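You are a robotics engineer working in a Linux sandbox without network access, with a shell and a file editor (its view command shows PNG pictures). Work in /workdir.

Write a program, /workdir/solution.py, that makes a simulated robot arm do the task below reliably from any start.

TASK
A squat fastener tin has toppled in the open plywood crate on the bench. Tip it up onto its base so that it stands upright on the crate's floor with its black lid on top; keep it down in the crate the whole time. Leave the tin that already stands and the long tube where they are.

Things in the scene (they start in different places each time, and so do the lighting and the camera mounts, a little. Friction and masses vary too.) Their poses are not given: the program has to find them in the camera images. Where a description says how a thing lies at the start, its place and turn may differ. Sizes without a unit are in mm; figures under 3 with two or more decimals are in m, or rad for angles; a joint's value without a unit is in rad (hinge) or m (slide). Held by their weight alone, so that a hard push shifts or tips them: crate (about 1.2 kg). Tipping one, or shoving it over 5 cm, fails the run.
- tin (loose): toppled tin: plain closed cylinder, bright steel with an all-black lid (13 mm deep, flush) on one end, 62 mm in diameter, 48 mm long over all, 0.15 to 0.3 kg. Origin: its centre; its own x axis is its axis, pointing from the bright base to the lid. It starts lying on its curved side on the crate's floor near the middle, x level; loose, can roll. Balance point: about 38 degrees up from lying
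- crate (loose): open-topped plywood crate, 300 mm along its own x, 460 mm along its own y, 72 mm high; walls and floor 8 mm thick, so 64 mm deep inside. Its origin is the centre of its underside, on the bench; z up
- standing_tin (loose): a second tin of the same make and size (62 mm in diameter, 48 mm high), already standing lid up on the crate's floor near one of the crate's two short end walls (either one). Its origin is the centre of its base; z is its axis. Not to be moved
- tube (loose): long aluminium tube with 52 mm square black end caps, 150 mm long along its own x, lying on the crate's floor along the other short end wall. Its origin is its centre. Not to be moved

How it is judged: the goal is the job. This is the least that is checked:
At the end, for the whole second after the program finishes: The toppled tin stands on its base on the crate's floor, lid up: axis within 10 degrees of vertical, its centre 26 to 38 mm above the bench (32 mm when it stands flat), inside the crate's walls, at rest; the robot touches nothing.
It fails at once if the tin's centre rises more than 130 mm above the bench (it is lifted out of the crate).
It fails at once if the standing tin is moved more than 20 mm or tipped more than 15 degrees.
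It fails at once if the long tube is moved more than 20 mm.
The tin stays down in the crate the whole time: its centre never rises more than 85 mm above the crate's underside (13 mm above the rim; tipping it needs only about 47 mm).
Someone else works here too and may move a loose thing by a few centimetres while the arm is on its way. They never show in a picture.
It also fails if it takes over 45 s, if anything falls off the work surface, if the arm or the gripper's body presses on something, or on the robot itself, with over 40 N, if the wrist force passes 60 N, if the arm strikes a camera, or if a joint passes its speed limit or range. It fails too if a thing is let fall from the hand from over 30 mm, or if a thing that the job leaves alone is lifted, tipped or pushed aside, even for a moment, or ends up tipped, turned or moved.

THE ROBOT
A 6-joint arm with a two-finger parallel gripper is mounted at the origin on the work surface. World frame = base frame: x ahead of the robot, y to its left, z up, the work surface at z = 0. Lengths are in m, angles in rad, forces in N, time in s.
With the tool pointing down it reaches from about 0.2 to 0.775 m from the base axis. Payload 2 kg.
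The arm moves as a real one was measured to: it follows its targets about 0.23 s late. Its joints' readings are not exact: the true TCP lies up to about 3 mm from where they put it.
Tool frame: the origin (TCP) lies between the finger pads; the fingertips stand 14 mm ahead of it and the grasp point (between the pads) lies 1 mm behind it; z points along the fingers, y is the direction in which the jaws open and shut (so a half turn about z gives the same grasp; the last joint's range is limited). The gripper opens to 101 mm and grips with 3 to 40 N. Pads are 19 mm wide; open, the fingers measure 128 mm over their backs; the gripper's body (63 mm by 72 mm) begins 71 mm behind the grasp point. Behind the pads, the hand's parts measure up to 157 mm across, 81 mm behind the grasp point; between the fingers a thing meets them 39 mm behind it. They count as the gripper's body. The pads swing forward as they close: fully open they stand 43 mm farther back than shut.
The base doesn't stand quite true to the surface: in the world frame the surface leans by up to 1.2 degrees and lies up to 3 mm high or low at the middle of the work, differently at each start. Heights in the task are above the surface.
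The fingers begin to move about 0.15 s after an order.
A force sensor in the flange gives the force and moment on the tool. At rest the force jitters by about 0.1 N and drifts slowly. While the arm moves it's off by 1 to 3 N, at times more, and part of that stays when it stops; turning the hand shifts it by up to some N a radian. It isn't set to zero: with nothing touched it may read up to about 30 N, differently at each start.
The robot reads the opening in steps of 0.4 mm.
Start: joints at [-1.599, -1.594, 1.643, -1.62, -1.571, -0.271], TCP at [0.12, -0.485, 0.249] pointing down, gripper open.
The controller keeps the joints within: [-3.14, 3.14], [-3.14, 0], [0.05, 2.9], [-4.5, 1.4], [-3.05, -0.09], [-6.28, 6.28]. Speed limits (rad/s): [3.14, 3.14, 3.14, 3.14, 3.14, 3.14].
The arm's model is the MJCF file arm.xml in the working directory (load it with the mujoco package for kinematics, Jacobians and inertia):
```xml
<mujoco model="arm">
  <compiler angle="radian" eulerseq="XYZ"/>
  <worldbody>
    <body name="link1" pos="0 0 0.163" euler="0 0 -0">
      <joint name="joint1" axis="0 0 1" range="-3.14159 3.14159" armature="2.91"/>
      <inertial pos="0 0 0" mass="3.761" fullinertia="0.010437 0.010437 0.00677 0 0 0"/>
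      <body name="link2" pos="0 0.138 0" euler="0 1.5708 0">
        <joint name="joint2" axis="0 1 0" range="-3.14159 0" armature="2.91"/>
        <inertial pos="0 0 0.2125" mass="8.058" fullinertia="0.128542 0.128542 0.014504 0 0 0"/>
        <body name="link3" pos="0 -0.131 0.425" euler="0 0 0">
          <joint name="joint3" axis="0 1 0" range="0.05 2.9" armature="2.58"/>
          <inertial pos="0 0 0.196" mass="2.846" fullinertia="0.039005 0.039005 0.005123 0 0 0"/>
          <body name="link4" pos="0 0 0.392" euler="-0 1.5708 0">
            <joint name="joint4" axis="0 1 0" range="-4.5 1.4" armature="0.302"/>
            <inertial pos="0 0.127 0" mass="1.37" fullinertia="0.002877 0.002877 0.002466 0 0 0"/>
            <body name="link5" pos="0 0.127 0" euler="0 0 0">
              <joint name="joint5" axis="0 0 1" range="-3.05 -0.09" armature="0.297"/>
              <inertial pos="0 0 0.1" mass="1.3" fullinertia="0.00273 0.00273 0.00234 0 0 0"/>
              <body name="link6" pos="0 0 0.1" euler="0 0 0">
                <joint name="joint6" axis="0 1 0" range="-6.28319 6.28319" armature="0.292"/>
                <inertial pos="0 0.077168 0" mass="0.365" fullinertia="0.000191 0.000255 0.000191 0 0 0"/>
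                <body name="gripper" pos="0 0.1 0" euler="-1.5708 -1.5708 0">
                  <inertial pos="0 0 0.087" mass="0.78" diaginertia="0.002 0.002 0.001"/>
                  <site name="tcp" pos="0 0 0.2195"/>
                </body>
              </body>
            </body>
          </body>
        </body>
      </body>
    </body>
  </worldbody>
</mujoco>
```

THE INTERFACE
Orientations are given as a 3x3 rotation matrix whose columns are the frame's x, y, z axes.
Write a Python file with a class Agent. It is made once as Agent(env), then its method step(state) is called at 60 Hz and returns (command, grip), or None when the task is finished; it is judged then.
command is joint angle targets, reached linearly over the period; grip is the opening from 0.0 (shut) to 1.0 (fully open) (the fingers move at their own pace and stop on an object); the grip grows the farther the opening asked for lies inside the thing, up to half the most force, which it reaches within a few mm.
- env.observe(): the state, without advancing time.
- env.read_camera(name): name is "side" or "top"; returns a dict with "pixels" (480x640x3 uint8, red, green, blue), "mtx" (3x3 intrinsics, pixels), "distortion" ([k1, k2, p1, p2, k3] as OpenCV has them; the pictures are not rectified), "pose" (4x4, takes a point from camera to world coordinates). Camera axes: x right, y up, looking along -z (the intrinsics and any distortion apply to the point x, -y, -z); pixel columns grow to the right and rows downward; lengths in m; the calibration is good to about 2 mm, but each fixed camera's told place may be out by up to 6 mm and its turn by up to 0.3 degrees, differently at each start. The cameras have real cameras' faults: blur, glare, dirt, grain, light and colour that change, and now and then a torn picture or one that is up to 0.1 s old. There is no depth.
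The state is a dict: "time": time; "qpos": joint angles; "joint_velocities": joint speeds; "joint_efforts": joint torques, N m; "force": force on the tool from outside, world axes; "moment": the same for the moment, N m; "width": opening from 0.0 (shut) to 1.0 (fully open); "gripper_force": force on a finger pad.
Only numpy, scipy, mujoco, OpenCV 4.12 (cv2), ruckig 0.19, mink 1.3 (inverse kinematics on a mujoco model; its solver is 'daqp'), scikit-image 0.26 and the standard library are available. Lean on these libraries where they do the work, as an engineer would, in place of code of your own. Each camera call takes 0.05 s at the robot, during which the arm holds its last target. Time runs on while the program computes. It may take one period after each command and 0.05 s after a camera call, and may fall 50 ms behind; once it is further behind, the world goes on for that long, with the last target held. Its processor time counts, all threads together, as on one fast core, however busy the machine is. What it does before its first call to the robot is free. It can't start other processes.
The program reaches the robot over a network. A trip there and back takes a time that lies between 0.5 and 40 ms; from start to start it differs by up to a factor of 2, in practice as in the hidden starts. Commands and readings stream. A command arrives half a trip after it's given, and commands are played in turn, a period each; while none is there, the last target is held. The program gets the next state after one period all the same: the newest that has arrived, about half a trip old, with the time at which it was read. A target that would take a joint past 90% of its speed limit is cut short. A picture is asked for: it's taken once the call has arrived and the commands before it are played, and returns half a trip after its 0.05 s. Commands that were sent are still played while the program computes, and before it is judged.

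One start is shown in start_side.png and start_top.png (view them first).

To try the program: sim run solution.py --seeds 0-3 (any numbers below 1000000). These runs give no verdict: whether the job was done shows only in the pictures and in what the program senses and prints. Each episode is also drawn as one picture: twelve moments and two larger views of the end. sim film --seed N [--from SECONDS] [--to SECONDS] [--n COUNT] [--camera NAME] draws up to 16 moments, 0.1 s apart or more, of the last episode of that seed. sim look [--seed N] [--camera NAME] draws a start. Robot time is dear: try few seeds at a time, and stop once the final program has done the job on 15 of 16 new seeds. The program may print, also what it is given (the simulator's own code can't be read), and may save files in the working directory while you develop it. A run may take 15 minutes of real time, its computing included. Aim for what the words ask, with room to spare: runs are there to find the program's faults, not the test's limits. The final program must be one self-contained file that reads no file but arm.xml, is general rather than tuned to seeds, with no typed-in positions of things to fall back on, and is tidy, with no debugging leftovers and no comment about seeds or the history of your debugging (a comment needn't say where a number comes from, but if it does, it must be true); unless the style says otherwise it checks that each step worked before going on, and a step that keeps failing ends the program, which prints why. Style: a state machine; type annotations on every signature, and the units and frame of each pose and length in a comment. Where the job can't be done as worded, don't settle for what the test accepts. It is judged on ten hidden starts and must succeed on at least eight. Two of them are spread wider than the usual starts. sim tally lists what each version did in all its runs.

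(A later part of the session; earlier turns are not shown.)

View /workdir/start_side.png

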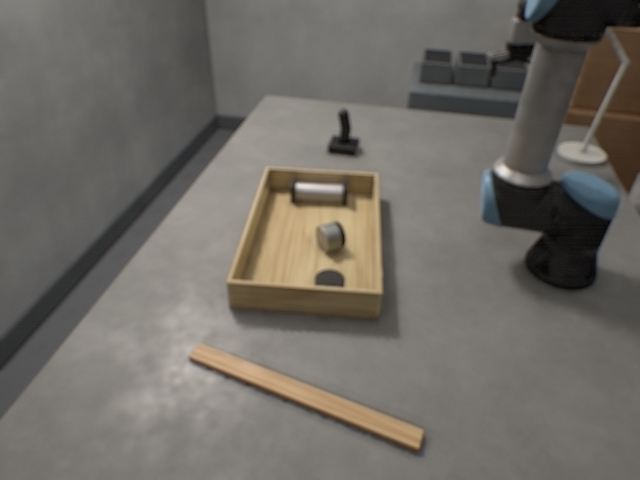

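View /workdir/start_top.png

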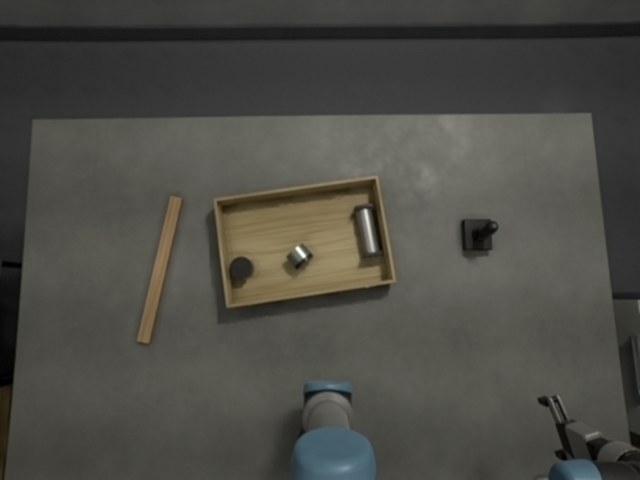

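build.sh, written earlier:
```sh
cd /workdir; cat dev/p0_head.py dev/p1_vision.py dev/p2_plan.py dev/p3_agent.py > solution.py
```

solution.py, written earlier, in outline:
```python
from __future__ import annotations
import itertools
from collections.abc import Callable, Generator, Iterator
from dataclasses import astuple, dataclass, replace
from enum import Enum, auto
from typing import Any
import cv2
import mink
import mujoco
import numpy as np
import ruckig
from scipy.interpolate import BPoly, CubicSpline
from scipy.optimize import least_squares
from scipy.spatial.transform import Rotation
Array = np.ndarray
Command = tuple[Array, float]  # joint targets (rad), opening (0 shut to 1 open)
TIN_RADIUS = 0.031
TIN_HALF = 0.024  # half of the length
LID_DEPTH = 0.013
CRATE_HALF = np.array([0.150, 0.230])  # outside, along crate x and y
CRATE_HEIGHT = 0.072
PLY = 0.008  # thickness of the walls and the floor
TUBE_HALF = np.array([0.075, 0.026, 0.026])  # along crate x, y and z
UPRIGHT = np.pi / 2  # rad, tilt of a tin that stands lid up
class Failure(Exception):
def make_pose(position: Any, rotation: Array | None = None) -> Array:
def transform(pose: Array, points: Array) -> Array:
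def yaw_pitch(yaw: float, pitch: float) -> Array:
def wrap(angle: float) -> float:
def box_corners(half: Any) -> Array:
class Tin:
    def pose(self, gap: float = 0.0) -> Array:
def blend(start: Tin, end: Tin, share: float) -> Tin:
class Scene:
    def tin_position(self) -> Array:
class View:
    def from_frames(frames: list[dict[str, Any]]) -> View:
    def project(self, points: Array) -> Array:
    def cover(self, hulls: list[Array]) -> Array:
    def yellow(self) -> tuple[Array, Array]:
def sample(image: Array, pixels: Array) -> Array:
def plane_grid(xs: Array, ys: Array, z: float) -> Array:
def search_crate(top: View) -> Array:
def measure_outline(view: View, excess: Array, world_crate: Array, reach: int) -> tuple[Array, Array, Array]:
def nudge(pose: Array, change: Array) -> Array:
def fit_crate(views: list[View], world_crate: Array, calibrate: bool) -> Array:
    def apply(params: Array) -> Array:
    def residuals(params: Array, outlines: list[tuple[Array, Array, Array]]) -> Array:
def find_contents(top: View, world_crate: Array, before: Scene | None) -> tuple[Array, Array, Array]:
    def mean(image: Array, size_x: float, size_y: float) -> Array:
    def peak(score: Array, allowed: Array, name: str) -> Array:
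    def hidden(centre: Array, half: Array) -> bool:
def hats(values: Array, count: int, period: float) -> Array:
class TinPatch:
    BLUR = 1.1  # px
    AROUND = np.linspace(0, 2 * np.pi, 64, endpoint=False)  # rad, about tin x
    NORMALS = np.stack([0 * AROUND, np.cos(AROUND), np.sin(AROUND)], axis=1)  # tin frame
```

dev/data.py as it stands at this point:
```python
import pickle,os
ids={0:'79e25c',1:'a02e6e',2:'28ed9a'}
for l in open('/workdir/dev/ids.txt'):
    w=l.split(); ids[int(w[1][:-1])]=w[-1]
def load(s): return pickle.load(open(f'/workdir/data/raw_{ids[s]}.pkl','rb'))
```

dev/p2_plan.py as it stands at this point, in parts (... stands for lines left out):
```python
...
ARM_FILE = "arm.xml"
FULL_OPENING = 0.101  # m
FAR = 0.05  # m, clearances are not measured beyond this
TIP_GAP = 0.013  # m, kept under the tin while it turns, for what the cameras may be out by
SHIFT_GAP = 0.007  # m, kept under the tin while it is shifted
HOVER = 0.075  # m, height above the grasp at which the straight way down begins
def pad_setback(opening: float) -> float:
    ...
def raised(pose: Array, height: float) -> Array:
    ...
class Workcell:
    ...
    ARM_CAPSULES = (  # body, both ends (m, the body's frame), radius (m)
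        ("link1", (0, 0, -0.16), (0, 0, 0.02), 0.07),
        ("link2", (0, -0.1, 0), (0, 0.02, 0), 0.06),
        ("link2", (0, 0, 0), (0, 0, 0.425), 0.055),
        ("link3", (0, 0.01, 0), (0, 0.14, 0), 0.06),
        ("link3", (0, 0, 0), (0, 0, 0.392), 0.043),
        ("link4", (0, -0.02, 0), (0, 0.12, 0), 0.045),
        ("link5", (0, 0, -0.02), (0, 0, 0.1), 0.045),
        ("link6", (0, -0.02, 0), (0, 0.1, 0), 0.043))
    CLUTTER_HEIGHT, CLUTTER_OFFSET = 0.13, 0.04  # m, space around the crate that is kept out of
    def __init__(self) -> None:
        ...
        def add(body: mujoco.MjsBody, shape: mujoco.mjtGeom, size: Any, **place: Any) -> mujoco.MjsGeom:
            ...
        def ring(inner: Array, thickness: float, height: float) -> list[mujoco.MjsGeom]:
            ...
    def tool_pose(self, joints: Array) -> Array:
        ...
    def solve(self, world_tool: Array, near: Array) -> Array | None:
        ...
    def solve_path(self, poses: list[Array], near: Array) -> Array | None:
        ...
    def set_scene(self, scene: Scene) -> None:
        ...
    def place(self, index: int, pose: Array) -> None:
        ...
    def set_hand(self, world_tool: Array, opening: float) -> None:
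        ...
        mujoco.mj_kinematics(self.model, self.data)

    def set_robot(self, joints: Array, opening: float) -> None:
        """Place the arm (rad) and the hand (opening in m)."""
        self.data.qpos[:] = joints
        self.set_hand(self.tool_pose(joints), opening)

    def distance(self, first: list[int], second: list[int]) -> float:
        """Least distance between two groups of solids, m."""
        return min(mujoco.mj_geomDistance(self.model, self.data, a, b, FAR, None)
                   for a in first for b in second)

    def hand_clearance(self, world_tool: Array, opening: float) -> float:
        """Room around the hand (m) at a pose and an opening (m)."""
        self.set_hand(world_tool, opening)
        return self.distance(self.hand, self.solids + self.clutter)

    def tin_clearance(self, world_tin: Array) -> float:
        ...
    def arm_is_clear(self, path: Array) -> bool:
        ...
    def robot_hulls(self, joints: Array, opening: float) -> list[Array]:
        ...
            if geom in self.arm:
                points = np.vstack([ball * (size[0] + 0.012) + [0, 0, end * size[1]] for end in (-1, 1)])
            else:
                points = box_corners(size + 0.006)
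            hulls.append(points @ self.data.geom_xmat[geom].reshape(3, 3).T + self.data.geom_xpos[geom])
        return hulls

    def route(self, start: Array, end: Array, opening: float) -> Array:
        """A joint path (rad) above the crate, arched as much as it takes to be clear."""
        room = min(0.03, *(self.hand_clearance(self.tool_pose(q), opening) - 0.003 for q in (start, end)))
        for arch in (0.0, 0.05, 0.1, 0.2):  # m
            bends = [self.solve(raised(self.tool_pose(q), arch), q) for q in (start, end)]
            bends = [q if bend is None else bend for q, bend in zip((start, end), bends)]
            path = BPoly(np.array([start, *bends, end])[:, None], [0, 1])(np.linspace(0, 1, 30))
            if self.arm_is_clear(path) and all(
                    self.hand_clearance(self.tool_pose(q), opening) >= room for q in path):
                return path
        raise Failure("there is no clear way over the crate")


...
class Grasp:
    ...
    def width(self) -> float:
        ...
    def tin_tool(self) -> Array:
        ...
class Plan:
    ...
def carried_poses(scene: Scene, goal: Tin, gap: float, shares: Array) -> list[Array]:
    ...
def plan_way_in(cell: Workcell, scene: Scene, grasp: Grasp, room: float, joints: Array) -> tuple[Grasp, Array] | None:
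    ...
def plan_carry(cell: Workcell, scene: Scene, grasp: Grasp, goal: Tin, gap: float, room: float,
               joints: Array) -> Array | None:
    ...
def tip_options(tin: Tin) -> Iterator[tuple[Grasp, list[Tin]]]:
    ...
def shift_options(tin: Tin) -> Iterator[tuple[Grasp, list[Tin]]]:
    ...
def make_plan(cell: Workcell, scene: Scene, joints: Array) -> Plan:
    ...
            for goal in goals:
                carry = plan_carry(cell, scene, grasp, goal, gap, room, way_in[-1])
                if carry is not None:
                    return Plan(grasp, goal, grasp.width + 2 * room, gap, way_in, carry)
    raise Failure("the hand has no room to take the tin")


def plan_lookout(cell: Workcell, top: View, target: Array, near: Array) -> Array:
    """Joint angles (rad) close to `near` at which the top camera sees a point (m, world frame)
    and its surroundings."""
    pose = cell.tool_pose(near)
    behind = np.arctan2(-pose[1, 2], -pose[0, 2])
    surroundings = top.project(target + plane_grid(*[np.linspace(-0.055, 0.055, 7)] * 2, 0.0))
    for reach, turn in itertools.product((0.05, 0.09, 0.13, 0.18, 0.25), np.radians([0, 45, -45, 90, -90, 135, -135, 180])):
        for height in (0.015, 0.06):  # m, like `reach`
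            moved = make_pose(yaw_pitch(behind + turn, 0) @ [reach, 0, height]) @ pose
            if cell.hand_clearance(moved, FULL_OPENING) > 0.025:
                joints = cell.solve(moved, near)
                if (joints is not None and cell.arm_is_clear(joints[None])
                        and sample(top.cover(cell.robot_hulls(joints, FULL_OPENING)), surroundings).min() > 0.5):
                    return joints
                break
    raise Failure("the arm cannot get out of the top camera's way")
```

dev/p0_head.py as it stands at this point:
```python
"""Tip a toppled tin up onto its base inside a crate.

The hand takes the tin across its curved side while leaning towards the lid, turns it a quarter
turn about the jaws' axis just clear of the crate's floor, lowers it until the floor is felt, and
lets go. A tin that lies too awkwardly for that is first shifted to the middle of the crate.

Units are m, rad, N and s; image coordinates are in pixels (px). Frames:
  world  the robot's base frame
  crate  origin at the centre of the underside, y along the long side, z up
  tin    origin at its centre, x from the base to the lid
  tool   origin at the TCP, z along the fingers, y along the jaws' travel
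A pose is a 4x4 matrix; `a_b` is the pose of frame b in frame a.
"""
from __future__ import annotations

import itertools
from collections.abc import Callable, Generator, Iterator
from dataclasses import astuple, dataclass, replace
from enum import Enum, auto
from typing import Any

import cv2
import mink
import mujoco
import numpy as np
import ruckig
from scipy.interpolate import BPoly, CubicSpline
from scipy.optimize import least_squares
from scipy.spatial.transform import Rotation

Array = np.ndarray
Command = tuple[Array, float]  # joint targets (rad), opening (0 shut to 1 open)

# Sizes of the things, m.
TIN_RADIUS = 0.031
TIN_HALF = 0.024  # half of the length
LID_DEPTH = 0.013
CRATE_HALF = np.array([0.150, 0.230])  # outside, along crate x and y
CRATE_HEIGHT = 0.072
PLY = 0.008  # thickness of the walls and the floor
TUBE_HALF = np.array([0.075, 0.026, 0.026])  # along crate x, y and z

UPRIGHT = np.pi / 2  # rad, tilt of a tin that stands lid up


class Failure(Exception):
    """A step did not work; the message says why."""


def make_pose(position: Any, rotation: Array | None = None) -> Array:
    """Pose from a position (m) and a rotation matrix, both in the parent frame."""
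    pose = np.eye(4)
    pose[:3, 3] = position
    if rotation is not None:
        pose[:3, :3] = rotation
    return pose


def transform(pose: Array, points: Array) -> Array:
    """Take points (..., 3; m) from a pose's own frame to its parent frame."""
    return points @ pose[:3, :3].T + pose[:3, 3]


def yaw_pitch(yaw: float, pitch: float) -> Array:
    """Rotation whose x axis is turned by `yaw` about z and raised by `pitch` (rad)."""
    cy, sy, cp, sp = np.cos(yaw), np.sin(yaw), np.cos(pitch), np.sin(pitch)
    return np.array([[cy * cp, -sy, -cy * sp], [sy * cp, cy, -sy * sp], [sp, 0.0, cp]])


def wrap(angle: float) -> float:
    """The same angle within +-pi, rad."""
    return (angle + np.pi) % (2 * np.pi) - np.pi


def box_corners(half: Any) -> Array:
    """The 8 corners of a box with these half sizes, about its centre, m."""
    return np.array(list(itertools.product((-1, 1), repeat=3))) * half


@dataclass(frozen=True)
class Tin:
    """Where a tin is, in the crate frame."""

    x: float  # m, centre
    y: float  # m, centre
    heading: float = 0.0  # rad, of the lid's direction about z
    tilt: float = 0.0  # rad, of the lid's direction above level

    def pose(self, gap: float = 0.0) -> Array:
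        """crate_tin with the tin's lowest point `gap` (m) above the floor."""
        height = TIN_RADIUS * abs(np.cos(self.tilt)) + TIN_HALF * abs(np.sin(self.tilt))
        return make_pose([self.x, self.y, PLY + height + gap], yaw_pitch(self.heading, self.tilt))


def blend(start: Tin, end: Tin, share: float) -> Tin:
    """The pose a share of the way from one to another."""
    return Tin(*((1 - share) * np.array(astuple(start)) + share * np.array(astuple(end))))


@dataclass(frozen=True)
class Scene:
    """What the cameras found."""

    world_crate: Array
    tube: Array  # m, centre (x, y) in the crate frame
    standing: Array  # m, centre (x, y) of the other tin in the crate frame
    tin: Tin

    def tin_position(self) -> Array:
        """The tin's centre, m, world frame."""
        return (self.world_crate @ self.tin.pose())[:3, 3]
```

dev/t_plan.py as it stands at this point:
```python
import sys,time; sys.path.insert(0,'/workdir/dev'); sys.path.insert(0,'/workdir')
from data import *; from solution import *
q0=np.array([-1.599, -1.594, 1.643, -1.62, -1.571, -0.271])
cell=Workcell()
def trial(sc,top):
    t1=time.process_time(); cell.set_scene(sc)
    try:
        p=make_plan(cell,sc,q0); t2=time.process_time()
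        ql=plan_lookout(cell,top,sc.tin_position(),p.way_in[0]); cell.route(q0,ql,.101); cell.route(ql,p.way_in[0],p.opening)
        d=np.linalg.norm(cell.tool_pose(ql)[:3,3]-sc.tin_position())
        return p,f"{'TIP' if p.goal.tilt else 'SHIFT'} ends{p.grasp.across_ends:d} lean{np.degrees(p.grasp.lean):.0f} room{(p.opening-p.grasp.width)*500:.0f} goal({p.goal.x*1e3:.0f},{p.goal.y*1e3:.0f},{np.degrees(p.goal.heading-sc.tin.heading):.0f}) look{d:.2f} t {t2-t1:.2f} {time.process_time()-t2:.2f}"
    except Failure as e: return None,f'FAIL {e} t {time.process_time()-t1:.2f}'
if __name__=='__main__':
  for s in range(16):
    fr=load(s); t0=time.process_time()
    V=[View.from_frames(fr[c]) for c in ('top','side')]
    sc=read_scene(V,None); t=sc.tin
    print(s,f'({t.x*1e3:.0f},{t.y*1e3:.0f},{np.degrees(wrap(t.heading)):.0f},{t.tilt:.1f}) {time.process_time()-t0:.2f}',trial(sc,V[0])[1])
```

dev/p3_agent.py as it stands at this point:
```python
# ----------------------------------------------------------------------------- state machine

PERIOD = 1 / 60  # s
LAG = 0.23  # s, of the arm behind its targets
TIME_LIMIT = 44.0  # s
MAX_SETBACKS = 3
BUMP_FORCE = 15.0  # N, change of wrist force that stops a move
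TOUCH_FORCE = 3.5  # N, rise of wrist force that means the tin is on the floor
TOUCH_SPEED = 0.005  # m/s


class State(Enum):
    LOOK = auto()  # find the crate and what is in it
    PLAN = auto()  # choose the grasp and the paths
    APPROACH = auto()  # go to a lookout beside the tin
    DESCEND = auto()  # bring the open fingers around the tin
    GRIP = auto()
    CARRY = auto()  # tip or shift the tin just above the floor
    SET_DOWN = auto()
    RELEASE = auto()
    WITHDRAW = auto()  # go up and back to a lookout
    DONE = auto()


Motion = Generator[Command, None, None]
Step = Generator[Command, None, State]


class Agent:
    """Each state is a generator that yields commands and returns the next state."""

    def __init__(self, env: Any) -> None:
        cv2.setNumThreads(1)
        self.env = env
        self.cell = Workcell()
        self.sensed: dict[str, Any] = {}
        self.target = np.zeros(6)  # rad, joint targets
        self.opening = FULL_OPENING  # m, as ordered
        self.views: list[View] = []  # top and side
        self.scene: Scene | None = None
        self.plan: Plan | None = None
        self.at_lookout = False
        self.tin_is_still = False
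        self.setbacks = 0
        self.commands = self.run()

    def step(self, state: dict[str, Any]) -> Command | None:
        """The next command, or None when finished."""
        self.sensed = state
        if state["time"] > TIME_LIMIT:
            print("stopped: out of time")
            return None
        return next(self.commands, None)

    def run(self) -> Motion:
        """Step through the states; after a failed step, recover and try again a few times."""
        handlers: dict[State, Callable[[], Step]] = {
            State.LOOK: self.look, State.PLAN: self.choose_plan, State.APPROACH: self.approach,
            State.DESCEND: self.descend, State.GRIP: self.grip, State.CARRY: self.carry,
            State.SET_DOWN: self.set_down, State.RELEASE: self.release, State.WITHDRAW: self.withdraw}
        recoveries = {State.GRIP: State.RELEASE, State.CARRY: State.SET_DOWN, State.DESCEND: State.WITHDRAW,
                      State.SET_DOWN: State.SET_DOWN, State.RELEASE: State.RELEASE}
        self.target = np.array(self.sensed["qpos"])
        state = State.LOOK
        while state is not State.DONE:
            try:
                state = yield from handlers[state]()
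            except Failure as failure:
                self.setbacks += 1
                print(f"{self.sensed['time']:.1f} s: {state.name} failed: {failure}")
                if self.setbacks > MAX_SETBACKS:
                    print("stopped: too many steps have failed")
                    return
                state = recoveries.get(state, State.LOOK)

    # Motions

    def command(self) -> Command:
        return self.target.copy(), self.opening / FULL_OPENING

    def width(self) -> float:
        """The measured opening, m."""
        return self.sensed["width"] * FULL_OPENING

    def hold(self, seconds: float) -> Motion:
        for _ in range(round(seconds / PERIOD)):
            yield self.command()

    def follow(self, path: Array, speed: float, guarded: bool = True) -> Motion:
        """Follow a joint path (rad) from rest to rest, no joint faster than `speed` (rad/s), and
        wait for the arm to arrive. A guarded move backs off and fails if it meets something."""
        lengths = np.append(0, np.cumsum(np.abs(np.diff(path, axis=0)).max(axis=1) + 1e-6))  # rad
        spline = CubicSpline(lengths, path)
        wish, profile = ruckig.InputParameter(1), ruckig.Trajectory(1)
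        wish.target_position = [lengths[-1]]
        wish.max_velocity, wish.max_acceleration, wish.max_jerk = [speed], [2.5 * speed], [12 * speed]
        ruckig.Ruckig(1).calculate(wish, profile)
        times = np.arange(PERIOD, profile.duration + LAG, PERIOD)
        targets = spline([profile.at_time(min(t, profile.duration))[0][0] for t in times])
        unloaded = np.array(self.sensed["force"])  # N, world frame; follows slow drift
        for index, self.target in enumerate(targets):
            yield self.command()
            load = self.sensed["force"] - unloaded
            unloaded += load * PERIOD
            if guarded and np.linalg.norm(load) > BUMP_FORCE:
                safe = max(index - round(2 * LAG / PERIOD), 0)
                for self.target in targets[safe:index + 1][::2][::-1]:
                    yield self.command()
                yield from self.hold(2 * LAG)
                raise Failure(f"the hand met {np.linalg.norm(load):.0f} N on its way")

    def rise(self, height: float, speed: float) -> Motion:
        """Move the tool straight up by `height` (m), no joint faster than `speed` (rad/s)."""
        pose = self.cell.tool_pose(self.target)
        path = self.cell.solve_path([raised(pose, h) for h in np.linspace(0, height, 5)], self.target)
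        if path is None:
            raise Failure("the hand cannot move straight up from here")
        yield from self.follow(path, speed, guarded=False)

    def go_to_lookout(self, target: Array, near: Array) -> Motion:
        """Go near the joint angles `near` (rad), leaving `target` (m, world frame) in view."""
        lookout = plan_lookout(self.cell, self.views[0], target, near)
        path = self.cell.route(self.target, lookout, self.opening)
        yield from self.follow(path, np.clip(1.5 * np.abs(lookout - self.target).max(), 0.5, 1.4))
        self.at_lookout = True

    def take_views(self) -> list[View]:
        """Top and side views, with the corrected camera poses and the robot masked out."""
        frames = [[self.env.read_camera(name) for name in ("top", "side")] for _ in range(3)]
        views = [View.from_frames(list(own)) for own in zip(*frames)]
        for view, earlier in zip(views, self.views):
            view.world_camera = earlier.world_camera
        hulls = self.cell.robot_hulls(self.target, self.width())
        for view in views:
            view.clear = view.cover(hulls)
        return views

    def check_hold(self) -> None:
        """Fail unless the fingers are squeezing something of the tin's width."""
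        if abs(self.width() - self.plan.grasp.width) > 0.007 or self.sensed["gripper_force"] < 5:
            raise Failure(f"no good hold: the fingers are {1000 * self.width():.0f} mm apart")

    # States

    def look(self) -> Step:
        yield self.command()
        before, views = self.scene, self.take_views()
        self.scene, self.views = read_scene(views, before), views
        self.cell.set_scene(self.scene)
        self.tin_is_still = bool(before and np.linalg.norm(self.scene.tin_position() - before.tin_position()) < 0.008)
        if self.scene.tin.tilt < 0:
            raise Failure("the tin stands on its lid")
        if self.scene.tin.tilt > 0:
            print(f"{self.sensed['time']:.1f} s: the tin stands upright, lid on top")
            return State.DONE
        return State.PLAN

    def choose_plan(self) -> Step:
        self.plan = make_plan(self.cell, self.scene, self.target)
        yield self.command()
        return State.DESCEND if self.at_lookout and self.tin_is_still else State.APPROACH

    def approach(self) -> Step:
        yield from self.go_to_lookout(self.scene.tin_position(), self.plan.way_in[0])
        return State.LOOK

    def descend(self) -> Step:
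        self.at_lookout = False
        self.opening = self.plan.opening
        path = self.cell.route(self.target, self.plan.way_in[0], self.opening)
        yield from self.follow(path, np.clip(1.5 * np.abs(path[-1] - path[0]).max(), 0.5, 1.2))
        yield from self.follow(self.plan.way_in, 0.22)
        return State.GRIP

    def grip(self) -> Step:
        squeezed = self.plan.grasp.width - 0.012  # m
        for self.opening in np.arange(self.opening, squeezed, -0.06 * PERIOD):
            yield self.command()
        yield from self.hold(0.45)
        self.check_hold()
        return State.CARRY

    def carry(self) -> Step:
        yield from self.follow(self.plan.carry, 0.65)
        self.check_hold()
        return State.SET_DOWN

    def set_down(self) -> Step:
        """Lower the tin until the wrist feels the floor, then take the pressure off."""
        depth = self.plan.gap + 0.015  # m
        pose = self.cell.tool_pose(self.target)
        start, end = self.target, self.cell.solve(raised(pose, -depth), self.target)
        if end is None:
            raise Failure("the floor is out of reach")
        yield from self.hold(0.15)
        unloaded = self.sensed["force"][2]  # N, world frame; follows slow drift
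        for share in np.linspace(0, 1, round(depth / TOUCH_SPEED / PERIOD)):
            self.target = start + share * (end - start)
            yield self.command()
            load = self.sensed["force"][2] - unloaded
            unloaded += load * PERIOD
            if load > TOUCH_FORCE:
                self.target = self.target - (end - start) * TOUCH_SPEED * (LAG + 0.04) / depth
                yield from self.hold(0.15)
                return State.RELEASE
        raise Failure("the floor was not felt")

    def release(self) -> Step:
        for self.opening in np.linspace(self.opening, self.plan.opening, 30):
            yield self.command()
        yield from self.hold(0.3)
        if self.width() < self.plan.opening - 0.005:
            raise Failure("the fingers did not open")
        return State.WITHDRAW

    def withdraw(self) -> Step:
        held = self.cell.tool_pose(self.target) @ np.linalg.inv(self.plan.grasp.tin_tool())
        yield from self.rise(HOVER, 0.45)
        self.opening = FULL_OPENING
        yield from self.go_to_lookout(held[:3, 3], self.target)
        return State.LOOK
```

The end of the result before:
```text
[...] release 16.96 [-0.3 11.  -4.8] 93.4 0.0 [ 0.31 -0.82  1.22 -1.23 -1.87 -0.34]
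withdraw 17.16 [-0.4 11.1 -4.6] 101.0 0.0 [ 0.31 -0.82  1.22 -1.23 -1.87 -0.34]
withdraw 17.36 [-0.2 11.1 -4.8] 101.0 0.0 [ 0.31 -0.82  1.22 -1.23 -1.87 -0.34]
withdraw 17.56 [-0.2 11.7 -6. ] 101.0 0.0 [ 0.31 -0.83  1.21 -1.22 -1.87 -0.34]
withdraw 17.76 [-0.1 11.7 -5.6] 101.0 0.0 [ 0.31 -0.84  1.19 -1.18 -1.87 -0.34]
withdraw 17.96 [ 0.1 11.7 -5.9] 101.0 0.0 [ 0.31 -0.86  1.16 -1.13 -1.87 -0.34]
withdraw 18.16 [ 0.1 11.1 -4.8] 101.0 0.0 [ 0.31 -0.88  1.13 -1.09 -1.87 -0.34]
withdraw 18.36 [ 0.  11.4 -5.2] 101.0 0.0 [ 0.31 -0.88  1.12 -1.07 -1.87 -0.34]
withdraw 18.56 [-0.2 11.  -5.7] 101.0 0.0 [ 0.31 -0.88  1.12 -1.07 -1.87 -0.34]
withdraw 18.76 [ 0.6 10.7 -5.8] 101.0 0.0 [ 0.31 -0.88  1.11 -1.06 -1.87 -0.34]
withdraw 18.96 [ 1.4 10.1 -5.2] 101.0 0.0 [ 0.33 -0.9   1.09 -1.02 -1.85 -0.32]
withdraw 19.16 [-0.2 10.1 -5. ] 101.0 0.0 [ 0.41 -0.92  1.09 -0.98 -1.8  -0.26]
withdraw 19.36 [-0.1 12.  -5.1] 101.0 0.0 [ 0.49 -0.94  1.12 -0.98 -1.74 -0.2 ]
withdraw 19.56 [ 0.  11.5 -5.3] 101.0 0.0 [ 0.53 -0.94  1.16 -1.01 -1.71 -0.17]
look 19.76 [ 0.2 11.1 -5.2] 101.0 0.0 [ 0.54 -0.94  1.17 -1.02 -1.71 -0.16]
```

```bash
cd /workdir; cat > dev/t_dist.py <<'E'
import sys; sys.path.insert(0,'/workdir/dev'); sys.path.insert(0,'/workdir')
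from t_plan import *
import solution as S, collections
fr=load(1); V=[View.from_frames(fr[c]) for c in ('top','side')]; sc=read_scene(V,None)
rng=np.random.default_rng(0); cnt=collections.Counter(); bad=collections.Counter()
od=Workcell.distance
def dist(self,A,B):
    for a in A:
        for b in B:
            d=mujoco.mj_geomDistance(self.model,self.data,a,b,FAR,None); bad['n']+=1
            if d<0.02:
                p=self.data.geom_xpos[a].copy(); o=[]
                for k in range(2):
                    self.data.geom_xpos[a]=p+rng.normal(0,3e-4,3); o.append(mujoco.mj_geomDistance(self.model,self.data,a,b,FAR,None))
                self.data.geom_xpos[a]=p
                if max(o)-d>0.003 and max(o)>0.003: bad[(self.model.geom_type[a].item(),self.model.geom_type[b].item(),round(d,3))]+=1
    return od(self,A,B)
Workcell.distance=dist
for i in range(100):
    t=sc.tin; s2=replace(sc,tin=Tin(t.x+rng.normal(0,5e-4),t.y+rng.normal(0,5e-4),t.heading+rng.normal(0,.005)))
    cnt[trial(s2,V[0])[1].split(' look')[0]]+=1
print(cnt,bad)
E
python dev/t_dist.py
```

```text
Counter({'TIP ends0 lean45 room20 goal(0,0,0)': 34, 'TIP ends0 lean38 room20 goal(-50,0,0)': 25, 'TIP ends0 lean45 room20 goal(0,40,-30)': 14, 'TIP ends0 lean45 room20 goal(-50,0,0)': 7, 'TIP ends0 lean45 room20 goal(0,40,30)': 7, 'TIP ends0 lean32 room20 goal(-50,0,0)': 4, 'TIP ends0 lean32 room20 goal(0,0,30)': 2, 'TIP ends0 lean38 room20 goal(0,0,30)': 2, 'TIP ends0 lean38 room15 goal(0,40,0)': 1, 'TIP ends0 lean45 room15 goal(0,40,-30)': 1, 'TIP ends0 lean38 room20 goal(-50,40,-30)': 1, 'TIP ends0 lean26 room20 goal(0,-40,60)': 1, 'TIP ends0 lean32 room15 goal(-50,0,0)': 1}) Counter({'n': 1349836, (6, 6, 0.0): 656, (6, 6, -0.012): 1, (6, 6, -0.041): 1})
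```

```bash
cd /workdir; cat > dev/t_dist2.py <<'E'
import sys; sys.path.insert(0,'/workdir/dev'); sys.path.insert(0,'/workdir')
from t_plan import *
from scipy.optimize import lsq_linear
fr=load(1); V=[View.from_frames(fr[c]) for c in ('top','side')]; sc=read_scene(V,None); cell.set_scene(sc)
rng=np.random.default_rng(0); m,d=cell.model,cell.data; R=[]
for i in range(3000):
    t=Tin(rng.uniform(-.09,.09),rng.uniform(-.12,.12),rng.uniform(-3,3))
    cell.set_hand(sc.world_crate@t.pose()@Grasp(False,rng.uniform(-1,1),.006).tin_tool(),rng.uniform(.06,.1))
    for a in cell.hand:
        for b in cell.solids+cell.clutter:
            if m.geom_type[b]!=6: continue
            m.opt.ccd_tolerance=1e-6; m.opt.disableflags=0
            d1=mujoco.mj_geomDistance(m,d,a,b,FAR,None); d2=mujoco.mj_geomDistance(m,d,b,a,FAR,None)
            m.opt.ccd_tolerance=1e-4; d4=mujoco.mj_geomDistance(m,d,a,b,FAR,None)
            m.opt.disableflags=mujoco.mjtDisableBit.mjDSBL_NATIVECCD; d3=mujoco.mj_geomDistance(m,d,a,b,FAR,None)
            if min(d1,d2,d3)<FAR:
                A=np.hstack([d.geom_xmat[a].reshape(3,3)*m.geom_size[a],-d.geom_xmat[b].reshape(3,3)*m.geom_size[b]])*100
                r=lsq_linear(A,100*(d.geom_xpos[b]-d.geom_xpos[a]),(-1,1),method='bvls')
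                R.append((np.sqrt(2*r.cost)/100,d1,max(d1,d2),d3,d4))
R=np.clip(R,0,FAR); e=R[:,1:]-R[:,:1]; print(len(R),'under',(e<-.001).sum(0),'over',(e>.001).sum(0))
E
python dev/t_dist2.py
```

```text
9276 under [506 506 965 506] over [  0   0 594   0]
```

```bash
cd /workdir; cat >> dev/t_dist2.py <<'E'
u=R[e[:,0]<-.001]; print(np.round(u[:12]*1e3,1)); print(np.histogram(u[:,0],5))
E
python dev/t_dist2.py
python - <<'E'
import mujoco,numpy as np,itertools,time
from scipy.optimize import lsq_linear
from scipy.spatial.transform import Rotation as Ro
rng=np.random.default_rng(0)
C=np.array(list(itertools.product((-1,1),repeat=3)))
sa,sb=np.array([.0315,.036,.074]),np.array([.004,.23,.036])
for mesh in (0,1):
    s=mujoco.MjSpec(); b=s.worldbody.add_body(mocap=True); b.add_geom(type=6,size=sa)
    if mesh: s.add_mesh(name='m',uservert=(C*sb).ravel()); s.worldbody.add_geom(type=7,meshname='m')
    else: s.worldbody.add_geom(type=6,size=sb)
    m=s.compile(); d=mujoco.MjData(m); E=[]
    for i in range(4000):
        d.mocap_pos[0]=p=rng.uniform(-.12,.12,3); r=Ro.from_euler('ZY',rng.uniform(-3,3,2)); d.mocap_quat[0]=r.as_quat(scalar_first=True); mujoco.mj_kinematics(m,d)
        t=np.sqrt(2*lsq_linear(np.hstack([r.as_matrix()*sa,-np.diag(sb)])*100,-100*p,(-1,1),method='bvls').cost)/100
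        E.append(np.clip(mujoco.mj_geomDistance(m,d,0,1,.05,None),0,.05)-min(t,.05))
    E=np.array(E); print(mesh,(E<-.001).sum(),(E>.001).sum())
E
```

```text
9276 under [506 506 965 506] over [  0   0 594   0]
[[ 5.7  0.   0.   5.7  0. ]
 [12.6  0.   0.  12.6  0. ]
 [35.3  0.   0.  35.3  0. ]
 [17.8  0.   0.  17.8  0. ]
 [43.7  0.   0.  43.7  0. ]
 [28.4  0.   0.  28.4  0. ]
 [44.2  0.   0.  44.2  0. ]
 [38.5  0.   0.  38.5  0. ]
 [38.8  0.   0.  38.8  0. ]
 [10.   0.   0.  10.   0. ]
 [37.8  0.   0.  37.8  0. ]
 [19.6  0.   0.  19.6  0. ]]
(array([ 63,  78,  98, 138, 129]), array([0.00212715, 0.01169239, 0.02125763, 0.03082288, 0.04038812,
       0.04995336]))
0 190 0
1 174 0
```

```bash
cd /workdir; python - <<'E'
s=open('dev/t_dist2.py').read()
s=s.replace("d2=mujoco.mj_geomDistance(m,d,b,a,FAR,None)","ft=np.zeros(6); mujoco.mj_geomDistance(m,d,a,b,FAR,ft); d2=np.linalg.norm(ft[:3]-ft[3:]) if d1==0 else d1")
s=s.replace("m.opt.ccd_tolerance=1e-4; d4=mujoco.mj_geomDistance(m,d,a,b,FAR,None)","d4=mujoco.mj_geomDistance(m,d,a,b,1e3,None)")
open('dev/t_dist2.py','w').write(s)
E
python dev/t_dist2.py
```

```text
9276 under [506   7 965 506] over [  0 464 594   0]
[[ 5.7  0.  50.   5.7  0. ]
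 [12.6  0.  50.  12.6  0. ]
 [35.3  0.  50.  35.3  0. ]
 [17.8  0.  50.  17.8  0. ]
 [43.7  0.  50.  43.7  0. ]
 [28.4  0.  50.  28.4  0. ]
 [44.2  0.  50.  44.2  0. ]
 [38.5  0.  50.  38.5  0. ]
 [38.8  0.  50.  38.8  0. ]
 [10.   0.  32.7 10.   0. ]
 [37.8  0.  38.2 37.8  0. ]
 [19.6  0.  20.2 19.6  0. ]]
(array([ 63,  78,  98, 138, 129]), array([0.00212715, 0.01169239, 0.02125763, 0.03082288, 0.04038812,
       0.04995336]))
```

```bash
cd /workdir; python - <<'E'
s=open('dev/p2_plan.py').read()
old=s[s.index("    def distance("):s.index("    def hand_clearance")]
new='''    def pair_distance(self, a: int, b: int) -> float:
        """Distance between two solids, m. MuJoCo can return 0 for boxes that are apart, so such
        a pair is measured again as a bounded least-squares problem."""
        distance = mujoco.mj_geomDistance(self.model, self.data, a, b, FAR, None)
        if distance == 0 and self.model.geom_type[a] == self.model.geom_type[b] == mujoco.mjtGeom.mjGEOM_BOX:
            edges = np.hstack([self.data.geom_xmat[g].reshape(3, 3) * self.model.geom_size[g] for g in (a, b)])
            offset = self.data.geom_xpos[b] - self.data.geom_xpos[a]
            distance = np.linalg.norm(lsq_linear(edges, offset, (-1, 1), method="bvls").fun)
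        return min(distance, FAR)

    def distance(self, first: list[int], second: list[int]) -> float:
        """Least distance between two groups of solids, m."""
        return min(self.pair_distance(a, b) for a in first for b in second)

'''
open('dev/p2_plan.py','w').write(s.replace(old,new))
E
sed -i 's/import least_squares/import least_squares, lsq_linear/' dev/p0_head.py; sh dev/build.sh; export OPENBLAS_NUM_THREADS=1; python dev/t_dist.py; python dev/t_plan.py
cat > dev/t_stress.py <<'E'
import sys; sys.path.insert(0,'/workdir/dev'); sys.path.insert(0,'/workdir')
from t_plan import *
import collections
fr=load(1); top=View.from_frames(fr['top'])
rng=np.random.default_rng(0); cnt=collections.Counter(); T=[]
for i in range(400):
    wc=make_pose([rng.uniform(.42,.74),rng.uniform(-.25,.25),0],yaw_pitch(rng.uniform(-.45,.45),0)); e=rng.choice([-1,1])
    sc=Scene(wc,np.array([rng.uniform(-.06,.06),.18*e]),np.array([rng.uniform(-.08,.08),-.183*e]),Tin(rng.uniform(-.1,.1),rng.uniform(-.105,.105),rng.uniform(-np.pi,np.pi)))
    t0=time.process_time(); p,msg=trial(sc,top); T.append(time.process_time()-t0); k=' '.join(w for w in msg.split() if w[:3] in('TIP','SHI','roo','FAI'))
    if p:
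        # exit
        s2=replace(sc,tin=p.goal); qe=cell.solve(raised(cell.tool_pose(p.carry[-1]),HOVER-p.gap),p.carry[-1])
        try:
            ql=plan_lookout(cell,top,s2.tin_position(),qe); cell.route(qe,ql,.101)
            if not p.goal.tilt:
                p2=make_plan(cell,s2,ql); cell.route(ql,p2.way_in[0],p2.opening); k+=' then '+('TIP' if p2.goal.tilt else 'SHIFT')
        except Failure as f: k+=' EXITFAIL '+str(f); print(k,wc[:2,3].round(2),msg)
    else: print(msg,wc[:2,3].round(2),np.round(astuple(sc.tin),3),sc.standing.round(3),sc.tube.round(3))
    cnt[k]+=1
print(cnt,np.percentile(T,[50,90,99,100]))
E
python dev/t_stress.py
```

```text
Counter({'TIP ends0 lean45 room20 goal(0,0,0)': 100}) Counter({'n': 1338800, (6, 6, 0.0): 634})
0 (44,4,-121,0.0) 0.50 TIP ends0 lean45 room20 goal(0,0,0) look0.12 t 0.01 0.02
1 (41,68,-150,0.0) 0.50 TIP ends0 lean45 room20 goal(0,0,0) look0.12 t 0.01 0.02
2 (-4,67,75,0.0) 0.46 TIP ends0 lean32 room20 goal(-4,67,0) look0.22 t 0.01 0.03
3 (26,-78,-105,0.0) 0.36 TIP ends0 lean26 room20 goal(0,-80,0) look0.12 t 0.01 0.01
4 (50,-9,38,0.0) 0.47 TIP ends0 lean26 room15 goal(50,0,30) look0.18 t 0.05 0.03
5 (48,-32,163,0.0) 0.48 TIP ends0 lean38 room20 goal(-50,0,0) look0.12 t 0.01 0.02
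6 (-73,-56,-108,0.0) 0.47 SHIFT ends1 lean0 room15 goal(0,0,18) look0.15 t 0.01 0.03
7 (62,80,-57,0.0) 0.47 SHIFT ends0 lean0 room15 goal(0,0,-33) look0.18 t 0.01 0.03
8 (-73,-24,164,0.0) 0.46 SHIFT ends0 lean0 room15 goal(0,0,-74) look0.22 t 0.01 0.03
9 (42,-43,-143,0.0) 0.48 TIP ends0 lean45 room20 goal(0,-40,0) look0.12 t 0.01 0.02
10 (-52,-74,-88,0.0) 0.44 TIP ends0 lean38 room15 goal(-50,-80,0) look0.12 t 0.01 0.02
11 (-33,-75,4,0.0) 0.41 TIP ends0 lean45 room20 goal(0,-80,0) look0.22 t 0.01 0.04
12 (-23,-69,13,0.0) 0.47 TIP ends0 lean45 room20 goal(0,-80,0) look0.12 t 0.01 0.02
13 (-58,-60,-79,0.0) 0.44 TIP ends0 lean45 room15 goal(-58,-60,-30) look0.10 t 0.01 0.01
14 (51,44,-81,0.0) 0.44 TIP ends0 lean38 room12 goal(51,44,0) look0.09 t 0.01 0.01
15 (-2,-57,-57,0.0) 0.44 TIP ends0 lean38 room20 goal(-2,-57,0) look0.12 t 0.01 0.02
FAIL the hand has no room to take the tin t 0.01 [0.66 0.11] [ 0.094 -0.102  2.285  0.   ] [0.068 0.183] [ 0.027 -0.18 ]
FAIL the arm cannot get out of the top camera's way t 0.11 [0.68 0.21] [-0.092  0.049  0.719  0.   ] [0.069 0.183] [-0.007 -0.18 ]
FAIL there is no clear way over the crate t 0.06 [0.64 0.03] [-0.032 -0.041  0.287  0.   ] [0.015 0.183] [ 0.015 -0.18 ]
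FAIL the hand has no room to take the tin t 0.01 [0.51 0.03] [ 0.097  0.067 -2.364  0.   ] [-0.074 -0.183] [-0.036  0.18 ]
FAIL the hand has no room to take the tin t 0.01 [ 0.43 -0.04] [-0.099  0.049 -0.826  0.   ] [ 0.014 -0.183] [-0.05  0.18]
FAIL the hand has no room to take the tin t 0.01 [0.66 0.23] [-0.093  0.099  0.39   0.   ] [-0.026 -0.183] [-0.033  0.18 ]
FAIL the hand has no room to take the tin t 0.01 [0.59 0.11] [-0.093 -0.095 -0.324  0.   ] [-0.067  0.183] [-0.04 -0.18]
Counter({'TIP room20': 203, 'SHIFT room15 then TIP': 111, 'TIP room15': 27, 'SHIFT room10 then TIP': 21, 'TIP room12': 18, 'SHIFT room5 then TIP': 11, 'FAIL room': 5, 'FAIL': 2, 'TIP room8': 2}) [0.03142968 0.05330748 0.10521659 0.13087354]
```

```bash
cd /workdir; python - <<'E'
s=open('dev/p2_plan.py').read()
old=s[s.index("def plan_lookout("):]
new='''def plan_lookout(cell: Workcell, top: View, target: Array, near: Array, start: Array) -> Array:
    """A joint path (rad) from `start` to somewhere close to `near` that leaves the top camera a
    view of a point (m, world frame) and its surroundings."""
    leaning = cell.tool_pose(near)
    righting = Rotation.align_vectors([0, 0, -1], leaning[:3, 2])[0].as_matrix()
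    plumb = make_pose(leaning[:3, 3], righting @ leaning[:3, :3])
    behind = np.arctan2(-leaning[1, 2], -leaning[0, 2])  # rad, the way the hand leans
    surroundings = top.project(target + plane_grid(*[np.linspace(-0.055, 0.055, 7)] * 2, 0.0))
    turns = np.radians([0, 45, -45, 90, -90, 135, -135, 180])
    for pose, reach, turn, height in itertools.product(  # reach and height in m
            (leaning, plumb), (0.05, 0.09, 0.13, 0.18, 0.25), turns, (0.015, 0.06)):
        moved = make_pose(yaw_pitch(behind + turn, 0) @ [reach, 0, height]) @ pose
        joints = cell.solve(moved, near) if cell.hand_clearance(moved, FULL_OPENING) > 0.025 else None
        if joints is None or sample(top.cover(cell.robot_hulls(joints, FULL_OPENING)), surroundings).min() < 0.5:
            continue
        path = cell.route(start, joints, FULL_OPENING)
        if path is not None and cell.route(joints, near, FULL_OPENING) is not None:
            return path
    raise Failure("the arm cannot get out of the top camera's way")


'''
s=s.replace(old,new).replace('''opening: float) -> Array:
        """A joint path (rad) above the crate, arched as much as it takes to be clear."""''','''opening: float) -> Array | None:
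        """A joint path (rad) above the crate, arched as much as it takes to be clear, or None."""''').replace('''        raise Failure("there is no clear way over the crate")''','''        return None''')
open('dev/p2_plan.py','w').write(s)
s=open('dev/p3_agent.py').read()
s=s.replace('''        lookout = plan_lookout(self.cell, self.views[0], target, near)
        path = self.cell.route(self.target, lookout, self.opening)
        yield from self.follow(path, np.clip(1.5 * np.abs(lookout - self.target).max(), 0.5, 1.4))
''','''        self.opening = FULL_OPENING
        yield from self.travel(plan_lookout(self.cell, self.views[0], target, near, self.target))
''').replace('''        yield from self.follow(path, np.clip(1.5 * np.abs(path[-1] - path[0]).max(), 0.5, 1.2))
''','''        if path is None:
            raise Failure("there is no clear way to the tin")
        yield from self.travel(path)
''').replace('''    def rise(''','''    def travel(self, path: Array) -> Motion:
        """Follow a joint path (rad) through free space, the faster the longer it is."""
        yield from self.follow(path, np.clip(1.5 * np.abs(path[-1] - path[0]).max(), 0.5, 1.3))

    def rise(''').replace('''        self.opening = FULL_OPENING
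        yield from self.go_to_lookout(held''','''        yield from self.go_to_lookout(held''')
open('dev/p3_agent.py','w').write(s)
E
sed -i 's/ql=plan_lookout(cell,top,sc.tin_position(),p.way_in\[0\]); cell.route(q0,ql,.101); cell.route(ql,p.way_in\[0\],p.opening)/ql=plan_lookout(cell,top,sc.tin_position(),p.way_in[0],q0)[-1]; assert cell.route(ql,p.way_in[0],p.opening) is not None/' dev/t_plan.py
sed -i 's/ql=plan_lookout(cell,top,s2.tin_position(),qe); cell.route(qe,ql,.101)/ql=plan_lookout(cell,top,s2.tin_position(),qe,qe)[-1]/; s/cell.route(ql,p2.way_in\[0\],p2.opening); /k+=" NOROUTE"*(cell.route(ql,p2.way_in[0],p2.opening) is None); /' dev/t_stress.py
sh dev/build.sh; OPENBLAS_NUM_THREADS=1 python dev/t_stress.py; sim run dev/logged.py --seeds 3-8
```

```text
FAIL the hand has no room to take the tin t 0.01 [0.66 0.11] [ 0.094 -0.102  2.285  0.   ] [0.068 0.183] [ 0.027 -0.18 ]
FAIL the hand has no room to take the tin t 0.01 [0.51 0.03] [ 0.097  0.067 -2.364  0.   ] [-0.074 -0.183] [-0.036  0.18 ]
FAIL the hand has no room to take the tin t 0.01 [ 0.43 -0.04] [-0.099  0.049 -0.826  0.   ] [ 0.014 -0.183] [-0.05  0.18]
FAIL the hand has no room to take the tin t 0.01 [0.66 0.23] [-0.093  0.099  0.39   0.   ] [-0.026 -0.183] [-0.033  0.18 ]
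FAIL the hand has no room to take the tin t 0.01 [0.59 0.11] [-0.093 -0.095 -0.324  0.   ] [-0.067  0.183] [-0.04 -0.18]
Counter({'TIP room20': 204, 'SHIFT room15 then TIP': 111, 'TIP room15': 27, 'SHIFT room10 then TIP': 21, 'TIP room12': 18, 'SHIFT room5 then TIP': 11, 'FAIL room': 5, 'TIP room8': 3}) [0.03902696 0.06295198 0.11346981 0.17414737]
seed 3: ran (20.57 s, 1.09 s of it while the program computed)
  peaks (forces smoothed over 0.04 s; joint_speed as a share of its limit): {'wrist_N': 4.69, 'joint_speed': 0.41}
  printed:
      0.0 look        dF 0.0 tin(26,-78,-105,0.0) crate[597. -81.   0.] tube[  38. -180.] st[-10. 183.]
      0.0 choose_plan dF 0.1 TIP ends0 lean26 room20 goal(0,-80,-105)
      0.8 approach    dF 3.4 
      2.6 look        dF 0.6 tin(23,-78,-106,0.0) crate[597. -81.   0.] tube[  38. -180.] st[-10. 183.]
      2.7 choose_plan dF 0.6 TIP ends0 lean26 room20 goal(23,-78,-106)
      3.5 descend     dF 1.7 
      6.3 grip        dF 9.0 w61.5 gf21
      7.7 carry       dF 8.4 w61.1 gf23
     10.8 set_down    dF 7.0 drop9.7/13
     13.3 release     dF 4.5 
     14.1 withdraw    dF 2.1 
     16.8 look        dF 0.5 tin(23,-78,-106,0.0) crate[597. -81.   0.] tube[  38. -180.] st[-10. 183.]
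    16.8 s: LOOK failed: the standing tin is not to be seen
     16.8 look        dF 0.8 tin(23,-78,-106,0.0) crate[597. -81.   0.] tube[  38. -180.] st[-10. 183.]
    17.4 s: LOOK failed: the standing tin is not to be seen
     17.4 look        dF 0.3 tin(23,-78,-106,0.0) crate[597. -81.   0.] tube[  38. -180.] st[-10. 183.]
    18.0 s: LOOK failed: the standing tin is not to be seen
     18.0 look        dF 0.3 tin(23,-78,-106,0.0) crate[597. -81.   0.] tube[  38. -180.] st[-10. 183.]
    18.6 s: LOOK failed: the standing tin is not to be seen
    stopped: too many steps have failed
    ID 8a1cf5
seed 4: ran (20.44 s, 1.27 s of it while the program computed)
  peaks (forces smoothed over 0.04 s; joint_speed as a share of its limit): {'wrist_N': 5.05, 'joint_speed': 0.41}
  printed:
      0.0 look        dF 0.1 tin(50,-9,39,0.0) crate[558. -62.   1.] tube[-13. 180.] st[  59. -180.]
      0.0 choose_plan dF 0.3 TIP ends0 lean26 room15 goal(50,0,69)
      0.9 approach    dF 9.3 
      2.7 look        dF 0.5 tin(51,-9,38,0.0) crate[558. -61.   1.] tube[-13. 180.] st[  59. -180.]
      2.8 choose_plan dF 0.8 TIP ends0 lean26 room15 goal(50,0,68)
      3.7 descend     dF 1.4 
      6.7 grip        dF 9.2 w61.5 gf22
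      7.9 carry       dF 5.9 w61.5 gf23
     11.4 set_down    dF 7.7 drop13.6/13
     14.7 release     dF 5.8 
     15.5 withdraw    dF 1.7 
    18.3 s: the tin stands upright, lid on top
     18.3 look        dF 0.3 tin(43,1,1,1.6) crate[558. -61.   1.] tube[-13. 180.] st[  59. -180.]
    ID 594535
seed 5: ran (21.0 s, 1.09 s of it while the program computed)
  peaks (forces smoothed over 0.04 s; joint_speed as a share of its limit): {'wrist_N': 4.33, 'joint_speed': 0.41}
  printed:
      0.0 look        dF 0.0 tin(48,-32,163,0.0) crate[573. 170.  -1.] tube[ -31. -180.] st[ 17. 183.]
      0.0 choose_plan dF 0.3 TIP ends0 lean38 room20 goal(-50,0,163)
      1.0 approach    dF 7.6 
      3.2 look        dF 0.5 tin(48,-32,163,0.0) crate[573. 169.  -1.] tube[ -31. -177.] st[ 17. 186.]
      3.2 choose_plan dF 0.6 TIP ends0 lean38 room20 goal(-50,0,163)
      4.2 descend     dF 1.8 
      7.3 grip        dF 6.1 w61.5 gf22
      8.6 carry       dF11.7 w61.5 gf23
     12.9 set_down    dF 8.2 drop9.5/13
     15.3 release     dF 5.7 
     16.1 withdraw    dF 2.1 
    18.9 s: the tin stands upright, lid on top
     18.8 look        dF 0.1 tin(-40,-123,0,1.6) crate[560. 284.  -1.] tube[ -31. -177.] st[119. 159.]
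    ID 9df013
seed 6: ran (34.12 s, 1.91 s of it while the program computed)
  peaks (forces smoothed over 0.04 s; joint_speed as a share of its limit): {'wrist_N': 6.75, 'joint_speed': 0.41}
  printed:
      0.0 look        dF 0.0 tin(-72,-56,-108,0.0) crate[486. -43.   2.] tube[  29. -183.] st[-49. 186.]
      0.0 choose_plan dF 0.0 SHIFT ends1 lean0 room15 goal(0,0,-90)
      0.9 approach    dF 5.3 
      2.5 look        dF 0.2 tin(-73,-55,-108,0.0) crate[485. -43.   2.] tube[  26. -183.] st[-49. 186.]
      2.5 choose_plan dF 0.4 SHIFT ends1 lean0 room15 goal(0,0,-90)
      3.5 descend     dF 1.9 
      6.8 grip        dF12.6 w47.8 gf18
      8.0 carry       dF 7.0 w47.8 gf20
      9.1 set_down    dF11.1 drop7.6/7
     11.2 release     dF 7.4 
     12.0 withdraw    dF 2.0 
     14.7 look        dF 0.2 tin(2,-2,-90,0.0) crate[486. -42.   2.] tube[  26. -183.] st[-49. 186.]
     14.7 choose_plan dF 0.5 TIP ends0 lean45 room20 goal(2,-2,-90)
     15.6 approach    dF 6.2 
     17.9 look        dF 0.3 tin(1,-1,-90,0.0) crate[485. -43.   2.] tube[  26. -183.] st[-49. 186.]
     18.0 choose_plan dF 0.3 TIP ends0 lean45 room20 goal(1,-1,-90)
     18.9 descend     dF 1.6 
     21.6 grip        dF 8.0 w61.5 gf21
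     22.9 carry       dF 6.5 w61.5 gf23
     25.9 set_down    dF 9.2 drop9.7/13
     28.5 release     dF 6.9 
     29.3 withdraw    dF 2.0 
    31.9 s: the tin stands upright, lid on top
     31.9 look        dF 0.3 tin(-0,-2,0,1.6) crate[485. -43.   2.] tube[  29. -183.] st[-49. 186.]
    ID c00a3b
seed 7: ran (45.36 s, 2.41 s of it while the program computed)
  peaks (forces smoothed over 0.04 s; joint_speed as a share of its limit): {'wrist_N': 6.45, 'joint_speed': 0.41}
  printed:
      0.0 look        dF 0.0 tin(62,79,-57,0.0) crate[611.  73.   0.] tube[-25. 177.] st[  44. -183.]
      0.0 choose_plan dF 0.1 SHIFT ends0 lean0 room15 goal(0,0,-90)
      1.0 approach    dF 3.7 
      3.0 look        dF 0.5 tin(62,80,-56,0.0) crate[611.  73.   0.] tube[-25. 177.] st[  44. -183.]
      3.0 choose_plan dF 0.8 SHIFT ends0 lean0 room15 goal(0,0,-90)
      4.0 descend     dF 1.7 
      7.2 grip        dF 9.5 w61.5 gf22
      8.3 carry       dF 6.9 w61.5 gf23
      9.9 set_down    dF 9.6 drop7.2/7
     11.9 release     dF 6.6 
     12.7 withdraw    dF 2.3 
     15.4 look        dF 0.2 tin(-80,84,-179,0.0) crate[701. 141.   2.] tube[ 53. 153.] st[  44. -183.]
     15.4 choose_plan dF 0.4 SHIFT ends0 lean0 room15 goal(0,0,-90)
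     16.4 approach    dF 1.0 
     17.1 look        dF 0.2 tin(-79,83,-179,0.0) crate[701. 141.   2.] tube[ 53. 153.] st[  44. -183.]
     17.1 choose_plan dF 0.2 SHIFT ends0 lean0 room15 goal(0,0,-90)
     18.1 descend     dF 2.1 
     21.2 grip        dF10.7 w61.5 gf21
     22.4 carry       dF 7.8 w61.5 gf23
     25.4 set_down    dF 7.7 drop5.8/7
     27.1 release     dF 5.8 
     27.9 withdraw    dF 2.0 
     30.7 look        dF 0.2 tin(78,76,1,0.0) crate[611.  73.   0.] tube[ 53. 153.] st[  44. -183.]
     30.7 choose_plan dF 0.2 SHIFT ends1 lean0 room5 goal(0,0,90)
     31.6 approach    dF 5.2 
     33.7 look        dF 0.3 tin(78,76,2,0.0) crate[611.  73.   0.] tube[ 53. 153.] st[  44. -183.]
     33.7 choose_plan dF 0.3 SHIFT ends1 lean0 room5 goal(0,0,90)
     34.6 descend     dF 1.6 
     37.8 grip        dF11.0 w47.8 gf20
     38.6 carry       dF 6.9 w47.8 gf20
    stopped: out of time
    ID 1eb785
     42.0 set_down    dF 9.4 drop7.3/7
seed 8: ran (37.09 s, 1.97 s of it while the program computed)
  peaks (forces smoothed over 0.04 s; joint_speed as a share of its limit): {'wrist_N': 6.39, 'joint_speed': 0.41}
  printed:
      0.0 look        dF 0.0 tin(-72,-24,164,0.0) crate[585.  71.   2.] tube[ -61. -180.] st[-31. 180.]
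      0.0 choose_plan dF 0.3 SHIFT ends0 lean0 room15 goal(0,0,90)
      0.9 approach    dF 9.0 
      2.8 look        dF 0.3 tin(-74,-30,162,0.0) crate[585.  71.   2.] tube[ -61. -180.] st[-31. 180.]
      2.9 choose_plan dF 0.3 SHIFT ends0 lean0 room15 goal(0,0,90)
      3.8 descend     dF 1.6 
      7.0 grip        dF10.8 w61.5 gf20
      8.2 carry       dF10.2 w61.5 gf22
     11.1 set_down    dF 8.7 drop6.7/7
     13.0 release     dF 6.0 
     13.8 withdraw    dF 1.8 
     16.6 look        dF 0.4 tin(-7,-9,91,0.0) crate[585.  71.   2.] tube[ -61. -180.] st[-31. 180.]
     16.6 choose_plan dF 0.5 TIP ends0 lean45 room20 goal(-7,-9,91)
     17.6 approach    dF 4.4 
     19.1 look        dF 0.6 tin(-9,-8,91,0.0) crate[585.  71.   2.] tube[ -61. -180.] st[-31. 180.]
     19.1 choose_plan dF 0.7 TIP ends0 lean45 room20 goal(-9,-8,91)
     19.9 descend     dF 1.3 
     22.9 grip        dF 4.4 w61.5 gf23
     24.2 carry       dF11.4 w61.5 gf22
     27.2 set_down    dF 8.9 drop19.8/13
     31.8 release     dF 6.6 
     32.6 withdraw    dF 1.4 
    34.9 s: the tin stands upright, lid on top
     34.9 look        dF 0.5 tin(-13,-10,0,1.6) crate[585.  71.   2.] tube[ -61. -180.] st[-31. 180.]
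    ID ed95e1
seed 3 drawn, picture: /workdir/pics/film_25_3.png
seed 4 drawn, picture: /workdir/pics/film_25_4.png
seed 5 drawn, picture: /workdir/pics/film_25_5.png
seed 6 drawn, picture: /workdir/pics/film_25_6.png
seed 7 drawn, picture: /workdir/pics/film_25_7.png
seed 8 drawn, picture: /workdir/pics/film_25_8.png
6 run
```

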